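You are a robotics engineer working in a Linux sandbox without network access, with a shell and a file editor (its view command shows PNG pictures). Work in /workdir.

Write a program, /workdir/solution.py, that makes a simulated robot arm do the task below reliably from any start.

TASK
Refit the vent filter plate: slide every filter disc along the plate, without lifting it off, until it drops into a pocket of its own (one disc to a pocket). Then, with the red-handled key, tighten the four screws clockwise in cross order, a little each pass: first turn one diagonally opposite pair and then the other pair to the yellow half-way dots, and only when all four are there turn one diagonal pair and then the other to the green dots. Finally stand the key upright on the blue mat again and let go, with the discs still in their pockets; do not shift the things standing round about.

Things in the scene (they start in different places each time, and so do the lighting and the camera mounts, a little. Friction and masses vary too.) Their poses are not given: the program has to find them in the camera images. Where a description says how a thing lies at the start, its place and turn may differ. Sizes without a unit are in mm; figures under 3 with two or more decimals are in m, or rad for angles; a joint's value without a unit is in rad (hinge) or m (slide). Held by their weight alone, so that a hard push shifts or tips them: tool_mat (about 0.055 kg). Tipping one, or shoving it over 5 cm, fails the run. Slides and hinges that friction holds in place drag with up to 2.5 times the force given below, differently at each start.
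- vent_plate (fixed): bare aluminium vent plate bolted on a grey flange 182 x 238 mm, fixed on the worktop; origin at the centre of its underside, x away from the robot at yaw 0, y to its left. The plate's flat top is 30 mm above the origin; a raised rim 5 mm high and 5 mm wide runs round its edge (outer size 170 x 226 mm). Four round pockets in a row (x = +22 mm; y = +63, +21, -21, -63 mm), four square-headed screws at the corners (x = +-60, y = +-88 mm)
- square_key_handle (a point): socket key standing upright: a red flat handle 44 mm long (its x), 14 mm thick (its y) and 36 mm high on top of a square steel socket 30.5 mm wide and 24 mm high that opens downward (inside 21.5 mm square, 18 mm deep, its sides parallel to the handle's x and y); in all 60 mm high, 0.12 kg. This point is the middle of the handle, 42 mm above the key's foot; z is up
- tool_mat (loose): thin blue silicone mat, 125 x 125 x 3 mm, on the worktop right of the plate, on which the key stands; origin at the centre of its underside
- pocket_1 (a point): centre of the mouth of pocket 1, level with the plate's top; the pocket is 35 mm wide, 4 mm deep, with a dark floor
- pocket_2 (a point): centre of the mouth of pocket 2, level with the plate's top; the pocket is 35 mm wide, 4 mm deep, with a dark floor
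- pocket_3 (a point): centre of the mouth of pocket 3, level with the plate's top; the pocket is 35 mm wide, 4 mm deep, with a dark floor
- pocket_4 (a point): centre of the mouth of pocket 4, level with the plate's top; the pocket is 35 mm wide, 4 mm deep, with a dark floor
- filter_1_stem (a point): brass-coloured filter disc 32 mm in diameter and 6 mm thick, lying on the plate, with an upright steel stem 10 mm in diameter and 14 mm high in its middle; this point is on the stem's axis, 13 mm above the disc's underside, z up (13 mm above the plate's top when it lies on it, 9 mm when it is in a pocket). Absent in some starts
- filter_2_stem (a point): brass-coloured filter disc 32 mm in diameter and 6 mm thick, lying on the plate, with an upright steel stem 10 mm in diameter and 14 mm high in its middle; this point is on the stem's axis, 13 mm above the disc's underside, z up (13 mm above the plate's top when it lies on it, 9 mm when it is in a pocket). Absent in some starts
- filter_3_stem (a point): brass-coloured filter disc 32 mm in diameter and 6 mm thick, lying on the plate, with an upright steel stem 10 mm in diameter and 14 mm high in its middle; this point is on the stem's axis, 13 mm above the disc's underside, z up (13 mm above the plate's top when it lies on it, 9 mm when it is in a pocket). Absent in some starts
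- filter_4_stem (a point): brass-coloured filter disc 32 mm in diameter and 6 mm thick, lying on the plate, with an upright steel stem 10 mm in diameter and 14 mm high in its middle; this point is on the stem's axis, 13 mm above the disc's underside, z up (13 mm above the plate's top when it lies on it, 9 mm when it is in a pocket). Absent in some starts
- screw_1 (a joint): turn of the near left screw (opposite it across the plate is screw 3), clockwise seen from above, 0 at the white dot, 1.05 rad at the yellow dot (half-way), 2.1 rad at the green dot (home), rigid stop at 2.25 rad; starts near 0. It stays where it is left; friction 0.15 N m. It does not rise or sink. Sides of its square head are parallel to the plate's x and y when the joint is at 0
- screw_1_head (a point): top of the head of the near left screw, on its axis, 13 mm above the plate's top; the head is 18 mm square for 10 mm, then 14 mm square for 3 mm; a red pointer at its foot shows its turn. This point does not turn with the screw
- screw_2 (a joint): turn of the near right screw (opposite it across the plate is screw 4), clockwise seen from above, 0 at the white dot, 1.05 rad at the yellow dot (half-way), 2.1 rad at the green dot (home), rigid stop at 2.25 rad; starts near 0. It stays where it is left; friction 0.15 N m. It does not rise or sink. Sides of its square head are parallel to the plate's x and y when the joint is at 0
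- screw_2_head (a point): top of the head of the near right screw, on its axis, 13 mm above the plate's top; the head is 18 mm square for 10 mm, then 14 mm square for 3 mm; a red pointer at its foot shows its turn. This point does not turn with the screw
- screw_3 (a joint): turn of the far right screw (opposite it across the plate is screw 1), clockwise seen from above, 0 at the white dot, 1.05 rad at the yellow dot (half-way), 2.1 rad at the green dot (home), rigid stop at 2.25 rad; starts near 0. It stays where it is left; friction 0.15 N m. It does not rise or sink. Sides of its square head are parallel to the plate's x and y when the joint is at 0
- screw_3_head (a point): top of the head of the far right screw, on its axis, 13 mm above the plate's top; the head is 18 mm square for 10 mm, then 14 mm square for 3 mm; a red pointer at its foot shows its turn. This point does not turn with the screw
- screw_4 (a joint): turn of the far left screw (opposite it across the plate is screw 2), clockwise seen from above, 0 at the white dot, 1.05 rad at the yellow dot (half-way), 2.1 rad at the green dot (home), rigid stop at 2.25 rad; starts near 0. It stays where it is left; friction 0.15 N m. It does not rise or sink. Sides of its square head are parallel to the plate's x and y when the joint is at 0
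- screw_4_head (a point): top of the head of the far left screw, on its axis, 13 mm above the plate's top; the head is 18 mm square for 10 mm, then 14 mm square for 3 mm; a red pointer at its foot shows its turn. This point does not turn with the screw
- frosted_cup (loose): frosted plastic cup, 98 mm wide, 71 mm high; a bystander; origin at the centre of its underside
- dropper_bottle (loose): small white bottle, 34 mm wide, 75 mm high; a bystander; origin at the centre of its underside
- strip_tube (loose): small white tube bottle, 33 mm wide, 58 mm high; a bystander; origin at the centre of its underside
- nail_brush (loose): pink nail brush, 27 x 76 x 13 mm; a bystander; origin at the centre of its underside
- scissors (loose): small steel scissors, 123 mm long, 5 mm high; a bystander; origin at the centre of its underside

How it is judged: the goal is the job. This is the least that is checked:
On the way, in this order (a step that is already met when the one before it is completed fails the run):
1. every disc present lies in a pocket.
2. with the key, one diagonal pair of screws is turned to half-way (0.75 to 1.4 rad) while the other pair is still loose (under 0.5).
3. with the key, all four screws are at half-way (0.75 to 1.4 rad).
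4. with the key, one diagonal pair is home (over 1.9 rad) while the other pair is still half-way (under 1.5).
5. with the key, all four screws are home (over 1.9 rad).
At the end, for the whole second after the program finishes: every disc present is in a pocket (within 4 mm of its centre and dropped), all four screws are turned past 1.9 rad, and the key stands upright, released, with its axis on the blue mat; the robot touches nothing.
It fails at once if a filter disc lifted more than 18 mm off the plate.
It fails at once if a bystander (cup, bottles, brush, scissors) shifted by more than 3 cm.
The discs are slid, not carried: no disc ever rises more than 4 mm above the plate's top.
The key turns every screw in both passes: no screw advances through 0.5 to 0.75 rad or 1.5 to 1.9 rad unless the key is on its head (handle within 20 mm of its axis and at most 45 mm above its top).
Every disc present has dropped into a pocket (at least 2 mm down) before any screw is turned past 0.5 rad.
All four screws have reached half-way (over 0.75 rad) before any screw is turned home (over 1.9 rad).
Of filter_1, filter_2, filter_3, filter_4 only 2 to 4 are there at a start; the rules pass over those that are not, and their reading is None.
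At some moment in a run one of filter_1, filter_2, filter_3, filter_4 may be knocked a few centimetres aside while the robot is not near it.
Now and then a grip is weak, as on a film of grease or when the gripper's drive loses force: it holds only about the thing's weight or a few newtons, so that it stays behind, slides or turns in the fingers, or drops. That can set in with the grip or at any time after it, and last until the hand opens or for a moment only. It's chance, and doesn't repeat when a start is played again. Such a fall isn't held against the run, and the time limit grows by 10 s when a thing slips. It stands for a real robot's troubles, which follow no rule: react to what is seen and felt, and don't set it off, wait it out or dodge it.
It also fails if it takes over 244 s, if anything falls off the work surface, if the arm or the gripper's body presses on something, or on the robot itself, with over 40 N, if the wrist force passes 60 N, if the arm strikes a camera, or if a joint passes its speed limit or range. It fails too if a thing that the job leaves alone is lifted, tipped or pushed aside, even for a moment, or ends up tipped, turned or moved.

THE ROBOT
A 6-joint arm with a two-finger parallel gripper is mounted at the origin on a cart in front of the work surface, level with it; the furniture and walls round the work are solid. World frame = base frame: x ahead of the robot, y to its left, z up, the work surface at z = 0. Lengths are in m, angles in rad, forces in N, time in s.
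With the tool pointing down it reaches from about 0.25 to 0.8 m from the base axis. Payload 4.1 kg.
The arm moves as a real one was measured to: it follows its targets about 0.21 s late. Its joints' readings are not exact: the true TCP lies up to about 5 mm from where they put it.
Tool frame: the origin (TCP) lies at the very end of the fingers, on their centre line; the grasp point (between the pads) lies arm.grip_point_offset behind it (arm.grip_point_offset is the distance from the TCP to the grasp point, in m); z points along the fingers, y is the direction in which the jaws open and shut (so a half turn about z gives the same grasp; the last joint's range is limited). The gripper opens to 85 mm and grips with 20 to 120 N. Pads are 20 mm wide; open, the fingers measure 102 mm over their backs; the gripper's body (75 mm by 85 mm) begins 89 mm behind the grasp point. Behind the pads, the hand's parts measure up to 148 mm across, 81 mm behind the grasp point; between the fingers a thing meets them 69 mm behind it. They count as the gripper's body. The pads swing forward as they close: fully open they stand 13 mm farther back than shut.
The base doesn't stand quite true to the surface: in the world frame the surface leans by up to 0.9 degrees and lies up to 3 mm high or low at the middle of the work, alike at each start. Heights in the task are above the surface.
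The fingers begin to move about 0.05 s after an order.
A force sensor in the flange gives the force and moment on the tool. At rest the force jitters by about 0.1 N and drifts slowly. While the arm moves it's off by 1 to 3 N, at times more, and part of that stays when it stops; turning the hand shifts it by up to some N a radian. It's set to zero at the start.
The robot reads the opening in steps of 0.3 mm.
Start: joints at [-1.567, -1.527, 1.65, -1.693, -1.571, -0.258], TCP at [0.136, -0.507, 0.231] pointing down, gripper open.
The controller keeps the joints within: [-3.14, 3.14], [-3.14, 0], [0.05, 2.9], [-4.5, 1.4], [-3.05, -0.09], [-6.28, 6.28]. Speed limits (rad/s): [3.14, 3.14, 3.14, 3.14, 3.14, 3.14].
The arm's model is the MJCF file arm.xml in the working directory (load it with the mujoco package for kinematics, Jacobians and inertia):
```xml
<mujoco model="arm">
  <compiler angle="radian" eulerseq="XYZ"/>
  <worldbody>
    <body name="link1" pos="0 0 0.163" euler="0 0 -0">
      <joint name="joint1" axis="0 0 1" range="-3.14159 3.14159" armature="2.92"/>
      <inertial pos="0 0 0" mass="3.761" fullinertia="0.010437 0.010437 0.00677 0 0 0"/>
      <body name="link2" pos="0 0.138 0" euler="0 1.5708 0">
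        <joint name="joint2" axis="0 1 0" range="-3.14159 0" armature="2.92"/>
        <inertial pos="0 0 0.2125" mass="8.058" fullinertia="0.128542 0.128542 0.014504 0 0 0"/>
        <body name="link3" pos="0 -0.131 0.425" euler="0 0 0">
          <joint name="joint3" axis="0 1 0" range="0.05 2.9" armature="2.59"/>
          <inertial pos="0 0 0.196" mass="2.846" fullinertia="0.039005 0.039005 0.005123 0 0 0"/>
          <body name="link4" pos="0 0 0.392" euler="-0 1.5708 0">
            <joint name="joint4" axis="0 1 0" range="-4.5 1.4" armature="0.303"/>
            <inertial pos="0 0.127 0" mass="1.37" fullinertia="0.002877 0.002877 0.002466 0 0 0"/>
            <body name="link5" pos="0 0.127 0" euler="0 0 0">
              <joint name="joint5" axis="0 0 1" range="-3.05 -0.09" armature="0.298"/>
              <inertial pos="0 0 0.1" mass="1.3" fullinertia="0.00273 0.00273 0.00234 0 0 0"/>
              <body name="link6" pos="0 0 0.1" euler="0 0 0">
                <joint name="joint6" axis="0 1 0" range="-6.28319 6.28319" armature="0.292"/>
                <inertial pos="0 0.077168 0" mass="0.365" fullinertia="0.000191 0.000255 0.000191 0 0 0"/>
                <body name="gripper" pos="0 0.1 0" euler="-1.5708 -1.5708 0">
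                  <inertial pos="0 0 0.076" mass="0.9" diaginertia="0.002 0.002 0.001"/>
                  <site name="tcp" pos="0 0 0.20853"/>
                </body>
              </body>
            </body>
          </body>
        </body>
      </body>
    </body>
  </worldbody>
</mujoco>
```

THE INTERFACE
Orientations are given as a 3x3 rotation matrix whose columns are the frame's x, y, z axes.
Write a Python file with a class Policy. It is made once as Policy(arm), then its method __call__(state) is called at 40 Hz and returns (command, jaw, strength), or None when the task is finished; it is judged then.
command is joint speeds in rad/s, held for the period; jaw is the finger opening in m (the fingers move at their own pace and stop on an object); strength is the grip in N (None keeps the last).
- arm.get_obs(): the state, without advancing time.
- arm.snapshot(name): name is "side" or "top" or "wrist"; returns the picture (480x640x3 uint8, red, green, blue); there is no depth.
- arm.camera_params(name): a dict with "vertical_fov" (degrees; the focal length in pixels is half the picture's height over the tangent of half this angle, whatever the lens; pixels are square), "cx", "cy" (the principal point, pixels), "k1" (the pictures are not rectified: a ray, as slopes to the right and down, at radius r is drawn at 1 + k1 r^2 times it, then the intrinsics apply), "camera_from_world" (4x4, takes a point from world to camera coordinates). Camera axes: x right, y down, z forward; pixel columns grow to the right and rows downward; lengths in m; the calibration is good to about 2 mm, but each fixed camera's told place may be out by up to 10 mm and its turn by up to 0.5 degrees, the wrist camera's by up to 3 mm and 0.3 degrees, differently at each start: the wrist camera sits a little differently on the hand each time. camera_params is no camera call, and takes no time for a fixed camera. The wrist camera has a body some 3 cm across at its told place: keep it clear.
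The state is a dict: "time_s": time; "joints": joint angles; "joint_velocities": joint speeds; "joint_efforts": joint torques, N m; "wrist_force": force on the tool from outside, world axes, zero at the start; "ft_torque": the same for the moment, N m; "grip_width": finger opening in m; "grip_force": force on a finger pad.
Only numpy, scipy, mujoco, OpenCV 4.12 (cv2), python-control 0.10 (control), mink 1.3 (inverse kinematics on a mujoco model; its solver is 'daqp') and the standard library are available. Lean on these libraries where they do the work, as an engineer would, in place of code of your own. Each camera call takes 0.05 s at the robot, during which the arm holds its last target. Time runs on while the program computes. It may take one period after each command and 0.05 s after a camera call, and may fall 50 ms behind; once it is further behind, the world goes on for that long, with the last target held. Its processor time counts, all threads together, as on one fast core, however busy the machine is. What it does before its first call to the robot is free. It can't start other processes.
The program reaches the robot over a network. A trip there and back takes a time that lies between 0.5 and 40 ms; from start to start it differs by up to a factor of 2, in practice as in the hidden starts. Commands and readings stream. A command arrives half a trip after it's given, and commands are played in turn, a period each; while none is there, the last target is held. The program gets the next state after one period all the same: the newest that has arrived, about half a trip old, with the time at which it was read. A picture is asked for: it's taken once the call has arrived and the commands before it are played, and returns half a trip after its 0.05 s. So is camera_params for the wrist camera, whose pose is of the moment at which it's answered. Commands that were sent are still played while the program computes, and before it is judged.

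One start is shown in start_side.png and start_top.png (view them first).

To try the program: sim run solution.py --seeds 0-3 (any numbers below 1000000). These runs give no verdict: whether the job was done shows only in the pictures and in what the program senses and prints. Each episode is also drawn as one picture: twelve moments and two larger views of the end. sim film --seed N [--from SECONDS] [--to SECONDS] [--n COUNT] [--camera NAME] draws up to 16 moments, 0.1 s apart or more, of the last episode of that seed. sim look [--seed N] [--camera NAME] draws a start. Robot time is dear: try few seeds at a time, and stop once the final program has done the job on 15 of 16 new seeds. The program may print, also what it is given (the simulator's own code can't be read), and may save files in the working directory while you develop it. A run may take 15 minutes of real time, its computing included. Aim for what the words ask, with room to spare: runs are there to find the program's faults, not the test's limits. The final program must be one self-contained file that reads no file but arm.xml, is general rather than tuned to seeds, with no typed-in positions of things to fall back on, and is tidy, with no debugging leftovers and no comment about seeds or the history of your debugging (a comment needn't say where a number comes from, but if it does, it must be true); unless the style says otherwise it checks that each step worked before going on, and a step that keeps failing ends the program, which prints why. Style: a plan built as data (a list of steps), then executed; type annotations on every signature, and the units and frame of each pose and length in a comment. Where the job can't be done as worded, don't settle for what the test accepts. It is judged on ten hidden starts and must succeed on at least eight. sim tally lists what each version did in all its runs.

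```bash
cd /workdir; ls -la; sim --help; nproc; cat arm.xml | head -5
```

View /workdir/start_side.png

View /workdir/start_top.png

```text
total 732
drwxr-xr-x  3 agent agent   4096 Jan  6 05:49 .
drwxr-xr-x 23 root  root    4096 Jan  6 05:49 ..
-rw-r--r--  1 agent agent   1909 Jan  1  1970 arm.xml
drwxr-xr-x  2 agent agent   4096 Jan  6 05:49 pics
-rw-r--r--  1 agent agent 434029 Jan  1  1970 start_side.png
-rw-r--r--  1 agent agent 295226 Jan  1  1970 start_top.png
usage: sim [-h] {run,look,film,tally} ...

positional arguments:
  {run,look,film,tally}

options:
  -h, --help            show this help message and exit
4
<mujoco model="arm">
  <compiler angle="radian" eulerseq="XYZ"/>
  <worldbody>
    <body name="link1" pos="0 0 0.163" euler="0 0 -0">
      <joint name="joint1" axis="0 0 1" range="-3.14159 3.14159" armature="2.92"/>
```

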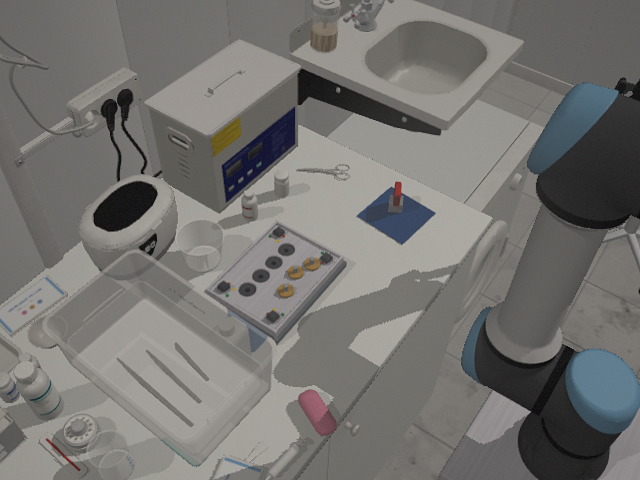

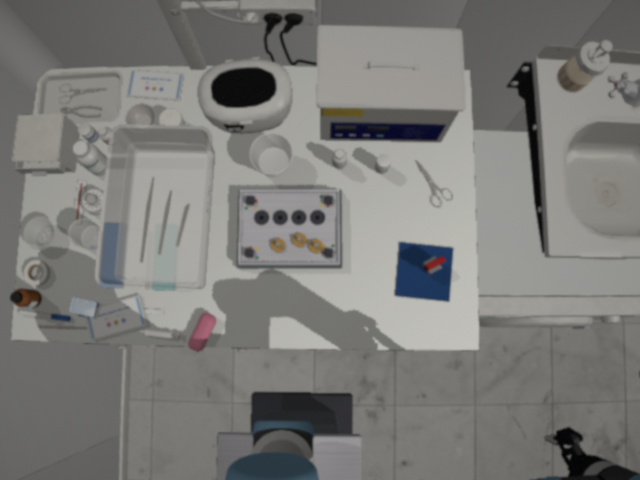

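```bash
cd /workdir; for c in run look film tally; do sim $c --help; done; for s in 1 2 3 4 5 6; do sim look --seed $s --camera top; done; sim look --seed 1 --camera wrist; ls pics; python -c "import sys;print(sys.version)"; pip list 2>/dev/null
```

```text
usage: sim run [-h] [--seeds SEEDS] [--film] program

positional arguments:
  program

options:
  -h, --help     show this help message and exit
  --seeds SEEDS
  --film
usage: sim look [-h] [--seed SEED] [--camera CAMERA]

options:
  -h, --help       show this help message and exit
  --seed SEED
  --camera CAMERA
usage: sim film [-h] [--seed SEED] [--from START] [--to STOP] [--n N]
                [--camera CAMERA]

options:
  -h, --help       show this help message and exit
  --seed SEED
  --from START
  --to STOP
  --n N
  --camera CAMERA
usage: sim tally [-h] [program]

positional arguments:
  program

options:
  -h, --help  show this help message and exit
picture: /workdir/pics/look_1.png
picture: /workdir/pics/look_2.png
picture: /workdir/pics/look_3.png
picture: /workdir/pics/look_4.png
picture: /workdir/pics/look_5.png
picture: /workdir/pics/look_6.png
picture: /workdir/pics/look_7.png
look_1.png
look_2.png
look_3.png
look_4.png
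look_5.png
look_6.png
look_7.png
3.13.15 (main, Aug  5 2026, 12:25:43) [GCC 15.3.0]
```

```bash
cd /workdir; python -c "
import cv2,numpy as np
ims=[cv2.imread(f'pics/look_{i}.png') for i in range(1,7)]
print(ims[0].shape)
ims=[cv2.resize(i[60:380,120:520],None,fx=1.6,fy=1.6,interpolation=cv2.INTER_CUBIC) for i in ims]
cv2.imwrite('m.png',np.vstack([np.hstack(ims[:3]),np.hstack(ims[3:])]))"
```

View /workdir/m.png

View /workdir/pics/look_7.png

```text
(480, 640, 3)
```

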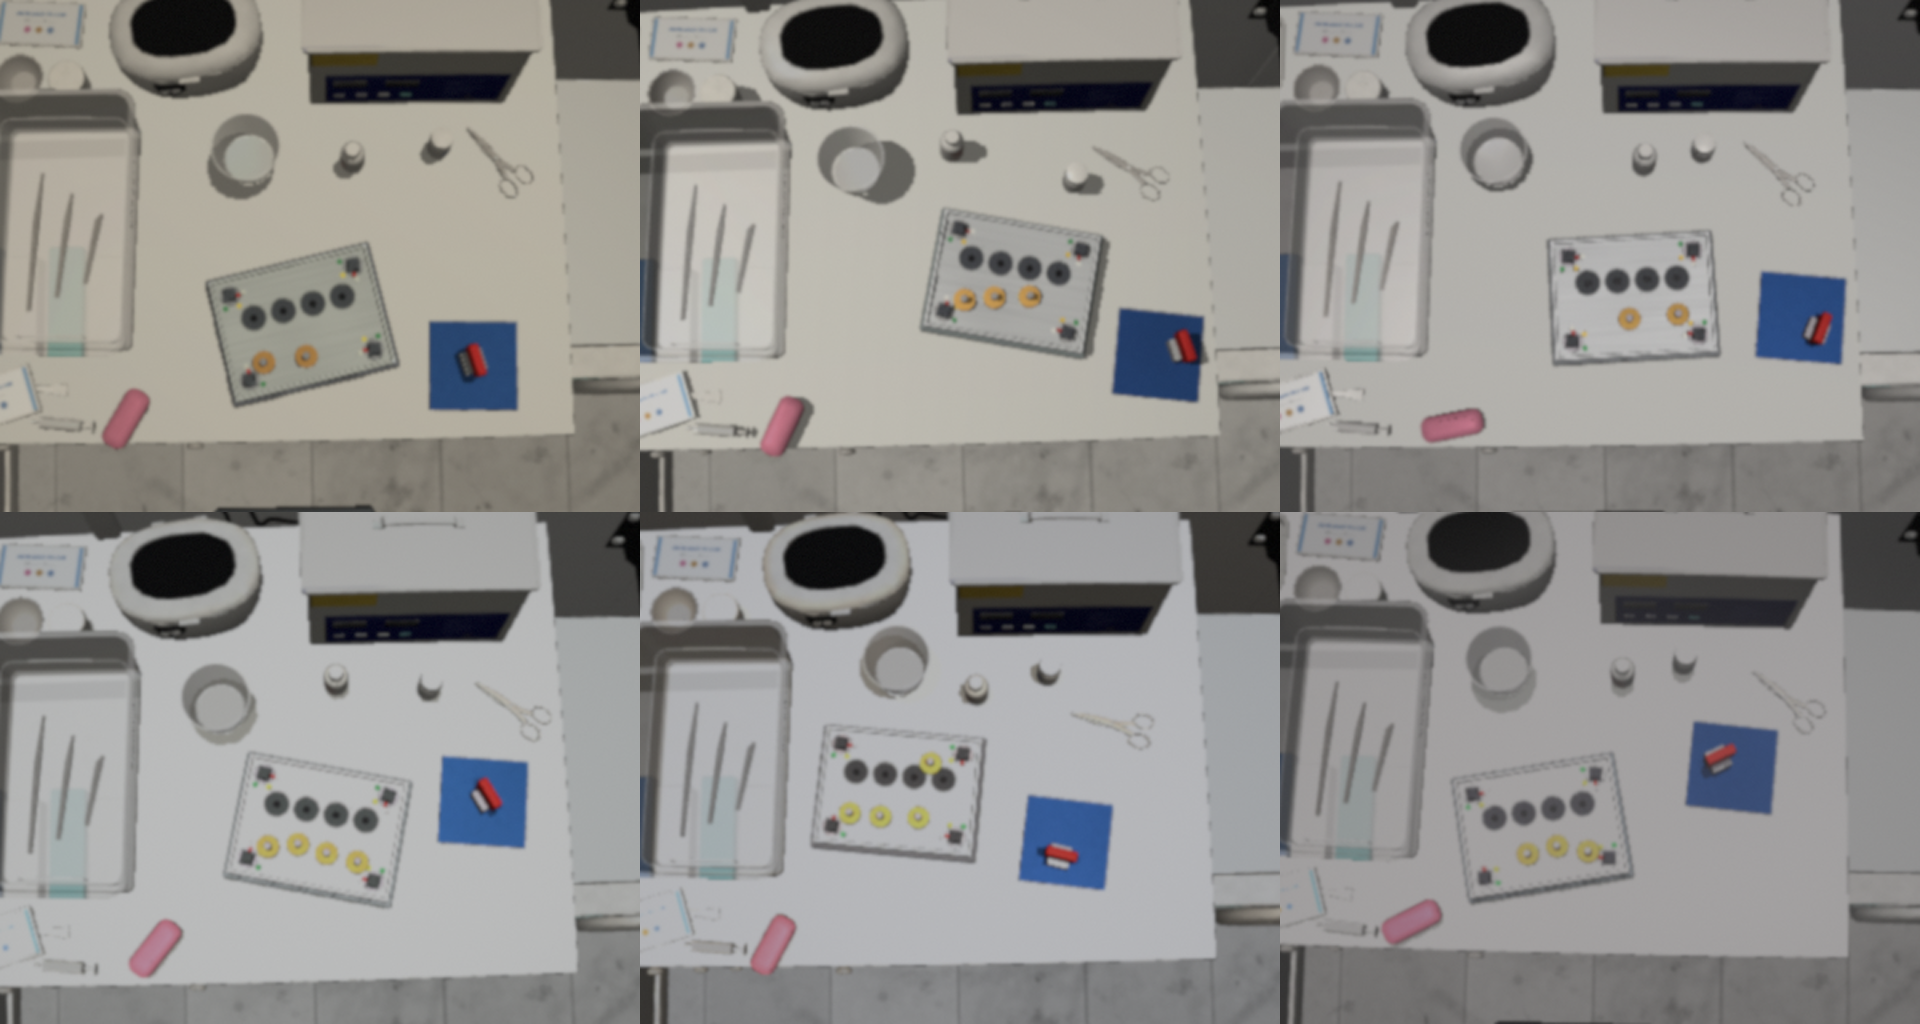

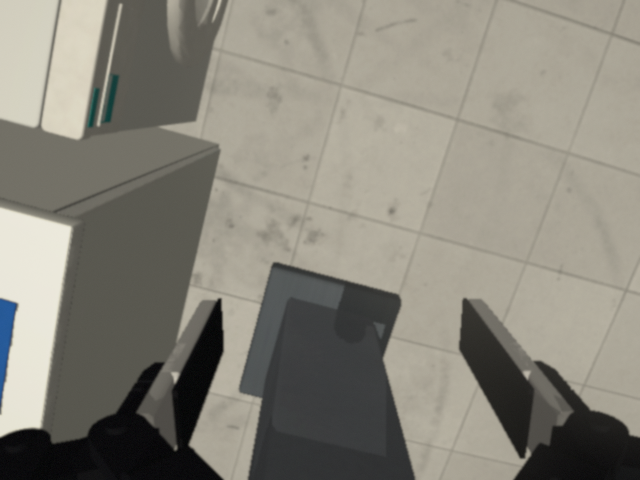

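```bash
cd /workdir; mkdir -p dev data; cat > dev/p0.py <<'E'
import numpy as np, mujoco
np.set_printoptions(precision=4,suppress=True)
class Policy:
    def __init__(s,arm):
        s.arm=arm
        print([a for a in dir(arm) if not a.startswith('_')], arm.grip_point_offset)
    def __call__(s,st):
        print(st)
        m=mujoco.MjModel.from_xml_path('arm.xml');d=mujoco.MjData(m);d.qpos[:]=st['joints'];mujoco.mj_forward(m,d)
        T=np.eye(4);T[:3,:3]=d.site_xmat[0].reshape(3,3);T[:3,3]=d.site_xpos[0];print(T)
        for c in ['side','top','wrist']:
            p=s.arm.camera_params(c);W=np.linalg.inv(p.pop('camera_from_world'));print(c,p,W)
        print(np.linalg.inv(T)@W)
        return None
E
sim run dev/p0.py --seeds 1-2
```

```text
seed 1: ran (1.3 s)
  peaks (forces smoothed over 0.04 s; joint_speed as a share of its limit): {'wrist_N': 0.03, 'joint_speed': 0.0}
  printed:
    ['IKError', 'camera_params', 'get_obs', 'grip_point_offset', 'snapshot'] 0.0188
    {'time_s': 0.0, 'joints': array([-1.5671, -1.5271,  1.6496, -1.6932, -1.5708, -0.2581]), 'joint_velocities': array([-0.001 ,  0.0002, -0.0013,  0.0002,  0.0014,  0.0017]), 'joint_efforts': array([ -0.2685, -24.3468, -23.0102,  -2.5468,   0.0059,   0.0124]), 'wrist_force': array([0., 0., 0.]), 'ft_torque': array([0.0066, 0.0044, 0.0025]), 'grip_force': 0.0, 'grip_width': 0.085428}
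    [[ 0.2588 -0.9659 -0.      0.1359]
     [-0.9659 -0.2588  0.0001 -0.5071]
     [-0.0001 -0.     -1.      0.2311]
     [ 0.      0.      0.      1.    ]]
    side {'vertical_fov': 39.73764865585732, 'cx': 319.66017081746116, 'cy': 246.12793878423653, 'k1': -0.09647777794727039} [[-0.8288 -0.4191  0.3708  0.0584]
     [-0.5594  0.6355 -0.5322  0.6159]
     [-0.0126 -0.6485 -0.7611  1.0744]
     [ 0.      0.      0.      1.    ]]
    top {'vertical_fov': 43.43965186296898, 'cx': 327.60346280414234, 'cy': 236.09984261077162, 'k1': -0.1578470723550737} [[-0.019  -0.9903  0.1379  0.367 ]
     [-0.9998  0.02    0.0062 -0.0837]
     [-0.0089 -0.1377 -0.9904  1.3501]
     [ 0.      0.      0.      1.    ]]
    wrist {'vertical_fov': 48.936301715346566, 'cx': 318.18925161189543, 'cy': 238.64370514019623, 'k1': -0.056222104252021836} [[-0.9658 -0.2506 -0.0659  0.1651]
     [-0.2592  0.9337  0.2472 -0.5781]
     [-0.0004  0.2558 -0.9667  0.4208]
     [ 0.      0.      0.      1.    ]]
    [[ 0.0004 -0.9668 -0.2557  0.0761]
     [ 1.      0.0005 -0.0003 -0.0098]
     [ 0.0004 -0.2557  0.9668 -0.1897]
     [ 0.      0.      0.      1.    ]]
seed 2: ran (1.3 s)
  peaks (forces smoothed over 0.04 s; joint_speed as a share of its limit): {'wrist_N': 0.03, 'joint_speed': 0.0}
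  printed:
    ['IKError', 'camera_params', 'get_obs', 'grip_point_offset', 'snapshot'] 0.0188
    {'time_s': 0.0, 'joints': array([-1.5671, -1.5271,  1.6496, -1.6932, -1.5708, -0.2581]), 'joint_velocities': array([-0.0012, -0.0008,  0.0011,  0.0008,  0.0006, -0.0008]), 'joint_efforts': array([ -0.2714, -24.3586, -23.0174,  -2.5491,  -0.0077,  -0.0096]), 'wrist_force': array([0., 0., 0.]), 'ft_torque': array([-0.0001,  0.001 ,  0.0007]), 'grip_force': 0.0, 'grip_width': 0.085428}
    [[ 0.2588 -0.9659 -0.      0.1359]
     [-0.9659 -0.2588  0.0001 -0.5071]
     [-0.0001 -0.     -1.      0.2311]
     [ 0.      0.      0.      1.    ]]
    side {'vertical_fov': 39.73764865585732, 'cx': 319.66017081746116, 'cy': 246.12793878423653, 'k1': -0.09647777794727039} [[-0.8088 -0.4303  0.4009  0.0646]
     [-0.5872  0.6274 -0.5114  0.6134]
     [-0.0315 -0.649  -0.7601  1.0702]
     [ 0.      0.      0.      1.    ]]
    top {'vertical_fov': 43.43965186296898, 'cx': 327.60346280414234, 'cy': 236.09984261077162, 'k1': -0.1578470723550737} [[-0.0297 -0.9867  0.1596  0.3566]
     [-0.9994  0.0323  0.0138 -0.0935]
     [-0.0188 -0.1591 -0.9871  1.3833]
     [ 0.      0.      0.      1.    ]]
    wrist {'vertical_fov': 48.936301715346566, 'cx': 318.18925161189543, 'cy': 238.64370514019623, 'k1': -0.056222104252021836} [[-0.9658 -0.2506 -0.0659  0.1651]
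     [-0.2592  0.9337  0.2472 -0.5781]
     [-0.0004  0.2558 -0.9667  0.4208]
     [ 0.      0.      0.      1.    ]]
    [[ 0.0004 -0.9668 -0.2557  0.0761]
     [ 1.      0.0004 -0.0003 -0.0098]
     [ 0.0004 -0.2557  0.9668 -0.1897]
     [ 0.      0.      0.      1.    ]]
2 run
```

```bash
cd /workdir; cat > dev/base.py <<'E'
from __future__ import annotations
import itertools, pickle
from dataclasses import dataclass, field
from typing import *
import cv2, mujoco, numpy as np
from scipy.spatial.transform import Rotation
np.set_printoptions(precision=4,suppress=True,linewidth=150)
cv2.setNumThreads(1)
DT=0.025
def down(p,yaw):
    T=np.eye(4);c,s=np.cos(yaw),np.sin(yaw);T[:3,:3]=[[c,s,0],[s,-c,0],[0,0,-1]];T[:3,3]=p;return T
def project(par,P,T=None):
    T=par['camera_from_world'] if T is None else T
    c=P@T[:3,:3].T+T[:3,3];s=c[...,:2]/c[...,2:];r2=(s**2).sum(-1,keepdims=True)
    f=240/np.tan(np.radians(par['vertical_fov'])/2)
    return s*(1+par['k1']*np.minimum(r2,1))*f+[par['cx'],par['cy']]
def rect(img,par,x0,y0,nx,ny,res,z):
    X,Y=np.meshgrid(x0+res*np.arange(nx),y0+res*np.arange(ny))
    uv=project(par,np.stack([X,Y,0*X+z],-1)).astype(np.float32)
    return cv2.remap(img,uv,None,cv2.INTER_LINEAR)
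POCK=np.array([[.022,y] for y in (.063,.021,-.021,-.063)]);SCR=np.array([[-.06,.088],[-.06,-.088],[.06,-.088],[.06,.088]])
def coarse(img,par):
    res=.002
    g=rect(img,par,.2,-.55,330,550,res,.033).max(2).astype(np.float32)
    best=(-1,)
    for a in np.radians(np.arange(-45,46,3)):
        R=np.array([[np.cos(a),-np.sin(a)],[np.sin(a),np.cos(a)]])
        X=np.stack(np.meshgrid(np.arange(-65,66),np.arange(-65,66)),-1)*res@R
        t=np.zeros((131,131),np.float32)
        for C,r in((POCK,.0175),(SCR,.011)):
            d=np.linalg.norm(X[:,:,None]-C,axis=-1).min(-1)
            i=d<r;o=(d>=r)&(d<r+.008);t[i]=-1;t[o]=i.sum()/o.sum()
        _,v,_,l=cv2.minMaxLoc(cv2.matchTemplate(g,t,cv2.TM_CCOEFF_NORMED))
        if v>best[0]:best=(v,.2+(l[0]+65)*res,-.55+(l[1]+65)*res,a)
    h=cv2.cvtColor(rect(img,par,.2,-.55,330,550,res,.003),cv2.COLOR_RGB2HSV)
    m=cv2.inRange(h,(98,110,50),(118,255,255));m[int((best[2]+.55)/res):]=0
    n,lab,st,c=cv2.connectedComponentsWithStats(cv2.morphologyEx(m,cv2.MORPH_OPEN,np.ones((3,3))));k=1+st[1:,4].argmax()
    return best,c[k]*res+[.2,-.55]
class Base:
    def __init__(s,arm):
        s.arm=arm;s.m=mujoco.MjModel.from_xml_path('arm.xml');s.d=mujoco.MjData(s.m);s.g=None;s.jaw=.085;s.str=40;s.shots=[];s.log=[];s.tag=''
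    def fk(s,q):
        s.d.qpos[:]=q;mujoco.mj_kinematics(s.m,s.d);mujoco.mj_comPos(s.m,s.d)
        T=np.eye(4);T[:3,:3]=s.d.site_xmat[0].reshape(3,3);T[:3,3]=s.d.site_xpos[0];return T
    def step(s,x):
        G=down(x[:3],x[3]);q=s.q.copy();J=np.zeros((6,6))
        for i in range(3):
            T=s.fk(q);mujoco.mj_jacSite(s.m,s.d,J[:3],J[3:],0)
            q+=np.linalg.solve(J,np.r_[G[:3,3]-T[:3,3],Rotation.from_matrix(G[:3,:3]@T[:3,:3].T).as_rotvec()])
        v=(q-s.q)/DT;s.q=q;s.x=np.array(x,float);return v
    def move(s,x,v=.25,w=1.2):
        a=s.x.copy();x=np.array(x,float);D=np.linalg.norm((x-a)[:3]);T=max(D/v,abs(x[3]-a[3])/w,np.sqrt(D*5),.2);n=int(T/DT)+1
        for i in range(1,n+1):
            u=i/n;yield s.step(a+(x-a)*u**3*(10-15*u+6*u*u))
    def wait(s,t):
        for i in range(int(t/DT)):yield np.zeros(6)
    def shot(s,c='wrist'):
        im=s.arm.snapshot(c);p=s.arm.camera_params(c);st=s.arm.get_obs()
        s.shots.append(dict(cam=c,img=im,par=p,q=st['joints'],T=s.fk(st['joints']),x=s.x.copy(),w=st['grip_width'],tag=s.tag));return im,p
    def __call__(s,st):
        s.st=st
        if s.g is None:
            s.q=st['joints'].copy();T=s.fk(s.q);s.x=np.r_[T[:3,3],np.arctan2(T[1,0],T[0,0])];s.g=s.run()
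        s.log.append(dict(st,x=s.x.copy(),qc=s.q.copy(),p=s.fk(st['joints'])[:3,3],tag=s.tag))
        v=next(s.g,None)
        if v is None:
            pickle.dump((s.shots,s.log),open(f'data/{s.name}.pkl','wb'));print(s.name);return None
        return v,s.jaw,s.str
E
cat dev/base.py - > dev/p1.py <<'E'
class Policy(Base):
    def run(s):
        (v,x,y,a),mat=coarse(*s.shot('top'));s.shot('side');print(v,x,y,a,mat);s.name='p1_%d'%(x*1e3)
        for yaw,z,off in((-1.57,.17,.02),(-.7,.10,.02),(0,.15,.02),(1.57,.17,.02),(2.6,.12,.02),(0,.07,.02)):
            yaw+=a
            yield from s.move([x-off*np.cos(yaw),y-off*np.sin(yaw),z,yaw]);yield from s.wait(.8);s.shot()
        s.jaw=.016;yield from s.wait(1.2);s.shot()
        s.jaw=.0;yield from s.wait(.8);s.shot();s.jaw=.085
        yield from s.move([x,y,.13,0])
        for yaw in(0,-1.5):
            yield from s.move([mat[0]-.03*np.cos(yaw),mat[1]-.03*np.sin(yaw),.11,yaw]);yield from s.wait(.8);s.shot()
E
sim run dev/p1.py --seeds 1-2;sim run dev/p1.py --seeds 5-6; ls data
```

```text
seed 1: ran (21.71 s, 0.23 s of it while the program computed)
  peaks (forces smoothed over 0.04 s; joint_speed as a share of its limit): {'wrist_N': 1.18, 'joint_speed': 0.69}
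  printed:
    0.45364296436309814 0.496 -0.03200000000000003 0.20943951023931956 [ 0.4321 -0.269 ]
    p1_496
seed 2: ran (21.62 s, 0.23 s of it while the program computed)
  peaks (forces smoothed over 0.04 s; joint_speed as a share of its limit): {'wrist_N': 1.19, 'joint_speed': 0.69}
  printed:
    0.4674582779407501 0.5760000000000001 -0.13200000000000006 -0.20943951023931956 [ 0.4639 -0.3323]
    p1_576
seed 1 drawn, picture: /workdir/pics/film_4_1.png
seed 2 drawn, picture: /workdir/pics/film_4_2.png
2 run
seed 5: ran (22.14 s, 0.28 s of it while the program computed)
  peaks (forces smoothed over 0.04 s; joint_speed as a share of its limit): {'wrist_N': 1.21, 'joint_speed': 0.69}
  printed:
    0.5608068704605103 0.5860000000000001 0.026000000000000023 -0.10471975511965978 [ 0.5118 -0.2124]
    p1_586
seed 6: ran (21.96 s, 0.23 s of it while the program computed)
  peaks (forces smoothed over 0.04 s; joint_speed as a share of its limit): {'wrist_N': 1.21, 'joint_speed': 0.69}
  printed:
    0.5506829023361206 0.516 0.014000000000000012 0.20943951023931956 [ 0.6105 -0.2616]
    p1_516
seed 5 drawn, picture: /workdir/pics/film_6_5.png
seed 6 drawn, picture: /workdir/pics/film_6_6.png
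2 run
p1_496.pkl
p1_516.pkl
p1_576.pkl
p1_586.pkl
```

```bash
cd /workdir; cat > dev/mont.py <<'E'
import cv2,numpy as np
def mont(ims,n=3,fn='m.png'):
    ims=list(ims)
    while len(ims)%n: ims.append(ims[0]*0)
    cv2.imwrite(fn,np.vstack([np.hstack(ims[i:i+n]) for i in range(0,len(ims),n)])[...,::-1])
E
cd /workdir; PYTHONPATH=dev python -c "
from mont import *;import pickle
s,l=pickle.load(open('data/p1_586.pkl','rb'));mont([x['img'] for x in s[2:7]+s[8:]])
s,l=pickle.load(open('data/p1_496.pkl','rb'));mont([x['img'] for x in s[2:7]+s[8:]],fn='m2.png')"
```

View /workdir/m.png

View /workdir/m2.png

View /workdir/pics/film_4_2.png

```text
Traceback (most recent call last):
  File "<string>", line 2, in <module>
    from mont import *;import pickle
    ^^^^^^^^^^^^^^^^^^
  File "/workdir/dev/mont.py", line 1, in <module>
    import cv2,numpy as np
ModuleNotFoundError: No module named 'cv2'
```

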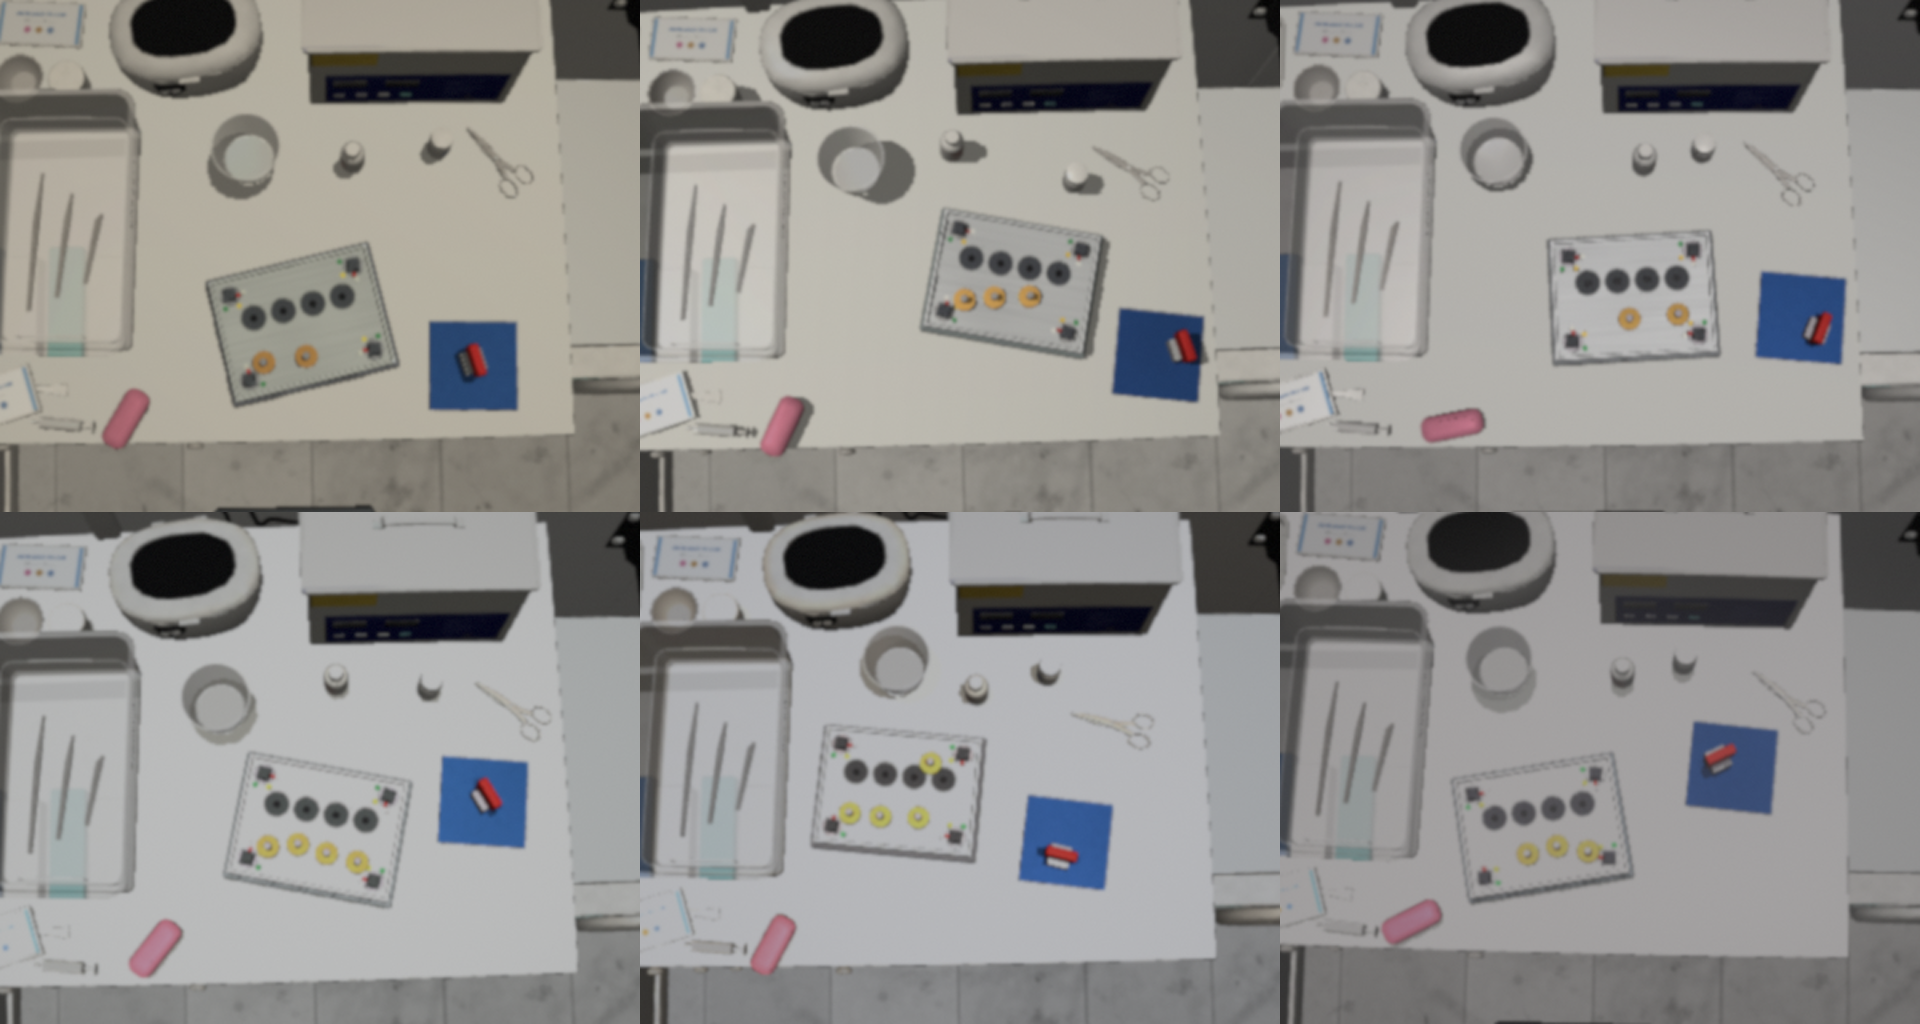

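```text
The path /workdir/m2.png does not exist. Please provide a valid path.
```

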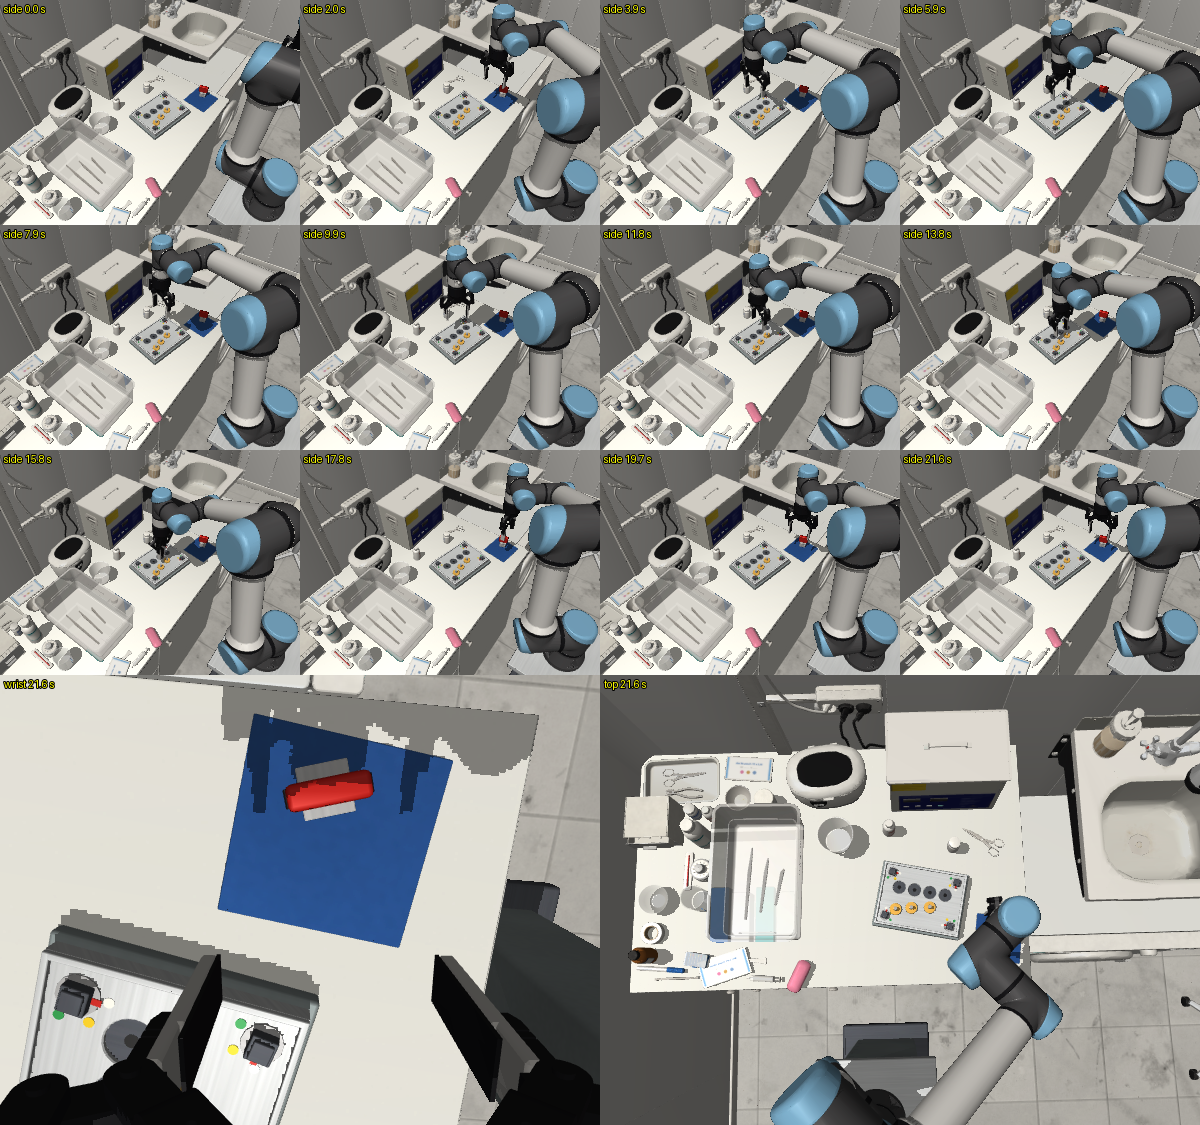

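```bash
cd /workdir; python -c "
from dev.mont import *;import pickle
s,l=pickle.load(open('data/p1_586.pkl','rb'));mont([x['img'] for x in s[2:7]+s[8:]])
s,l=pickle.load(open('data/p1_496.pkl','rb'));mont([x['img'] for x in s[2:7]+s[8:]],fn='m2.png')"
```

View /workdir/m.png

View /workdir/m2.png

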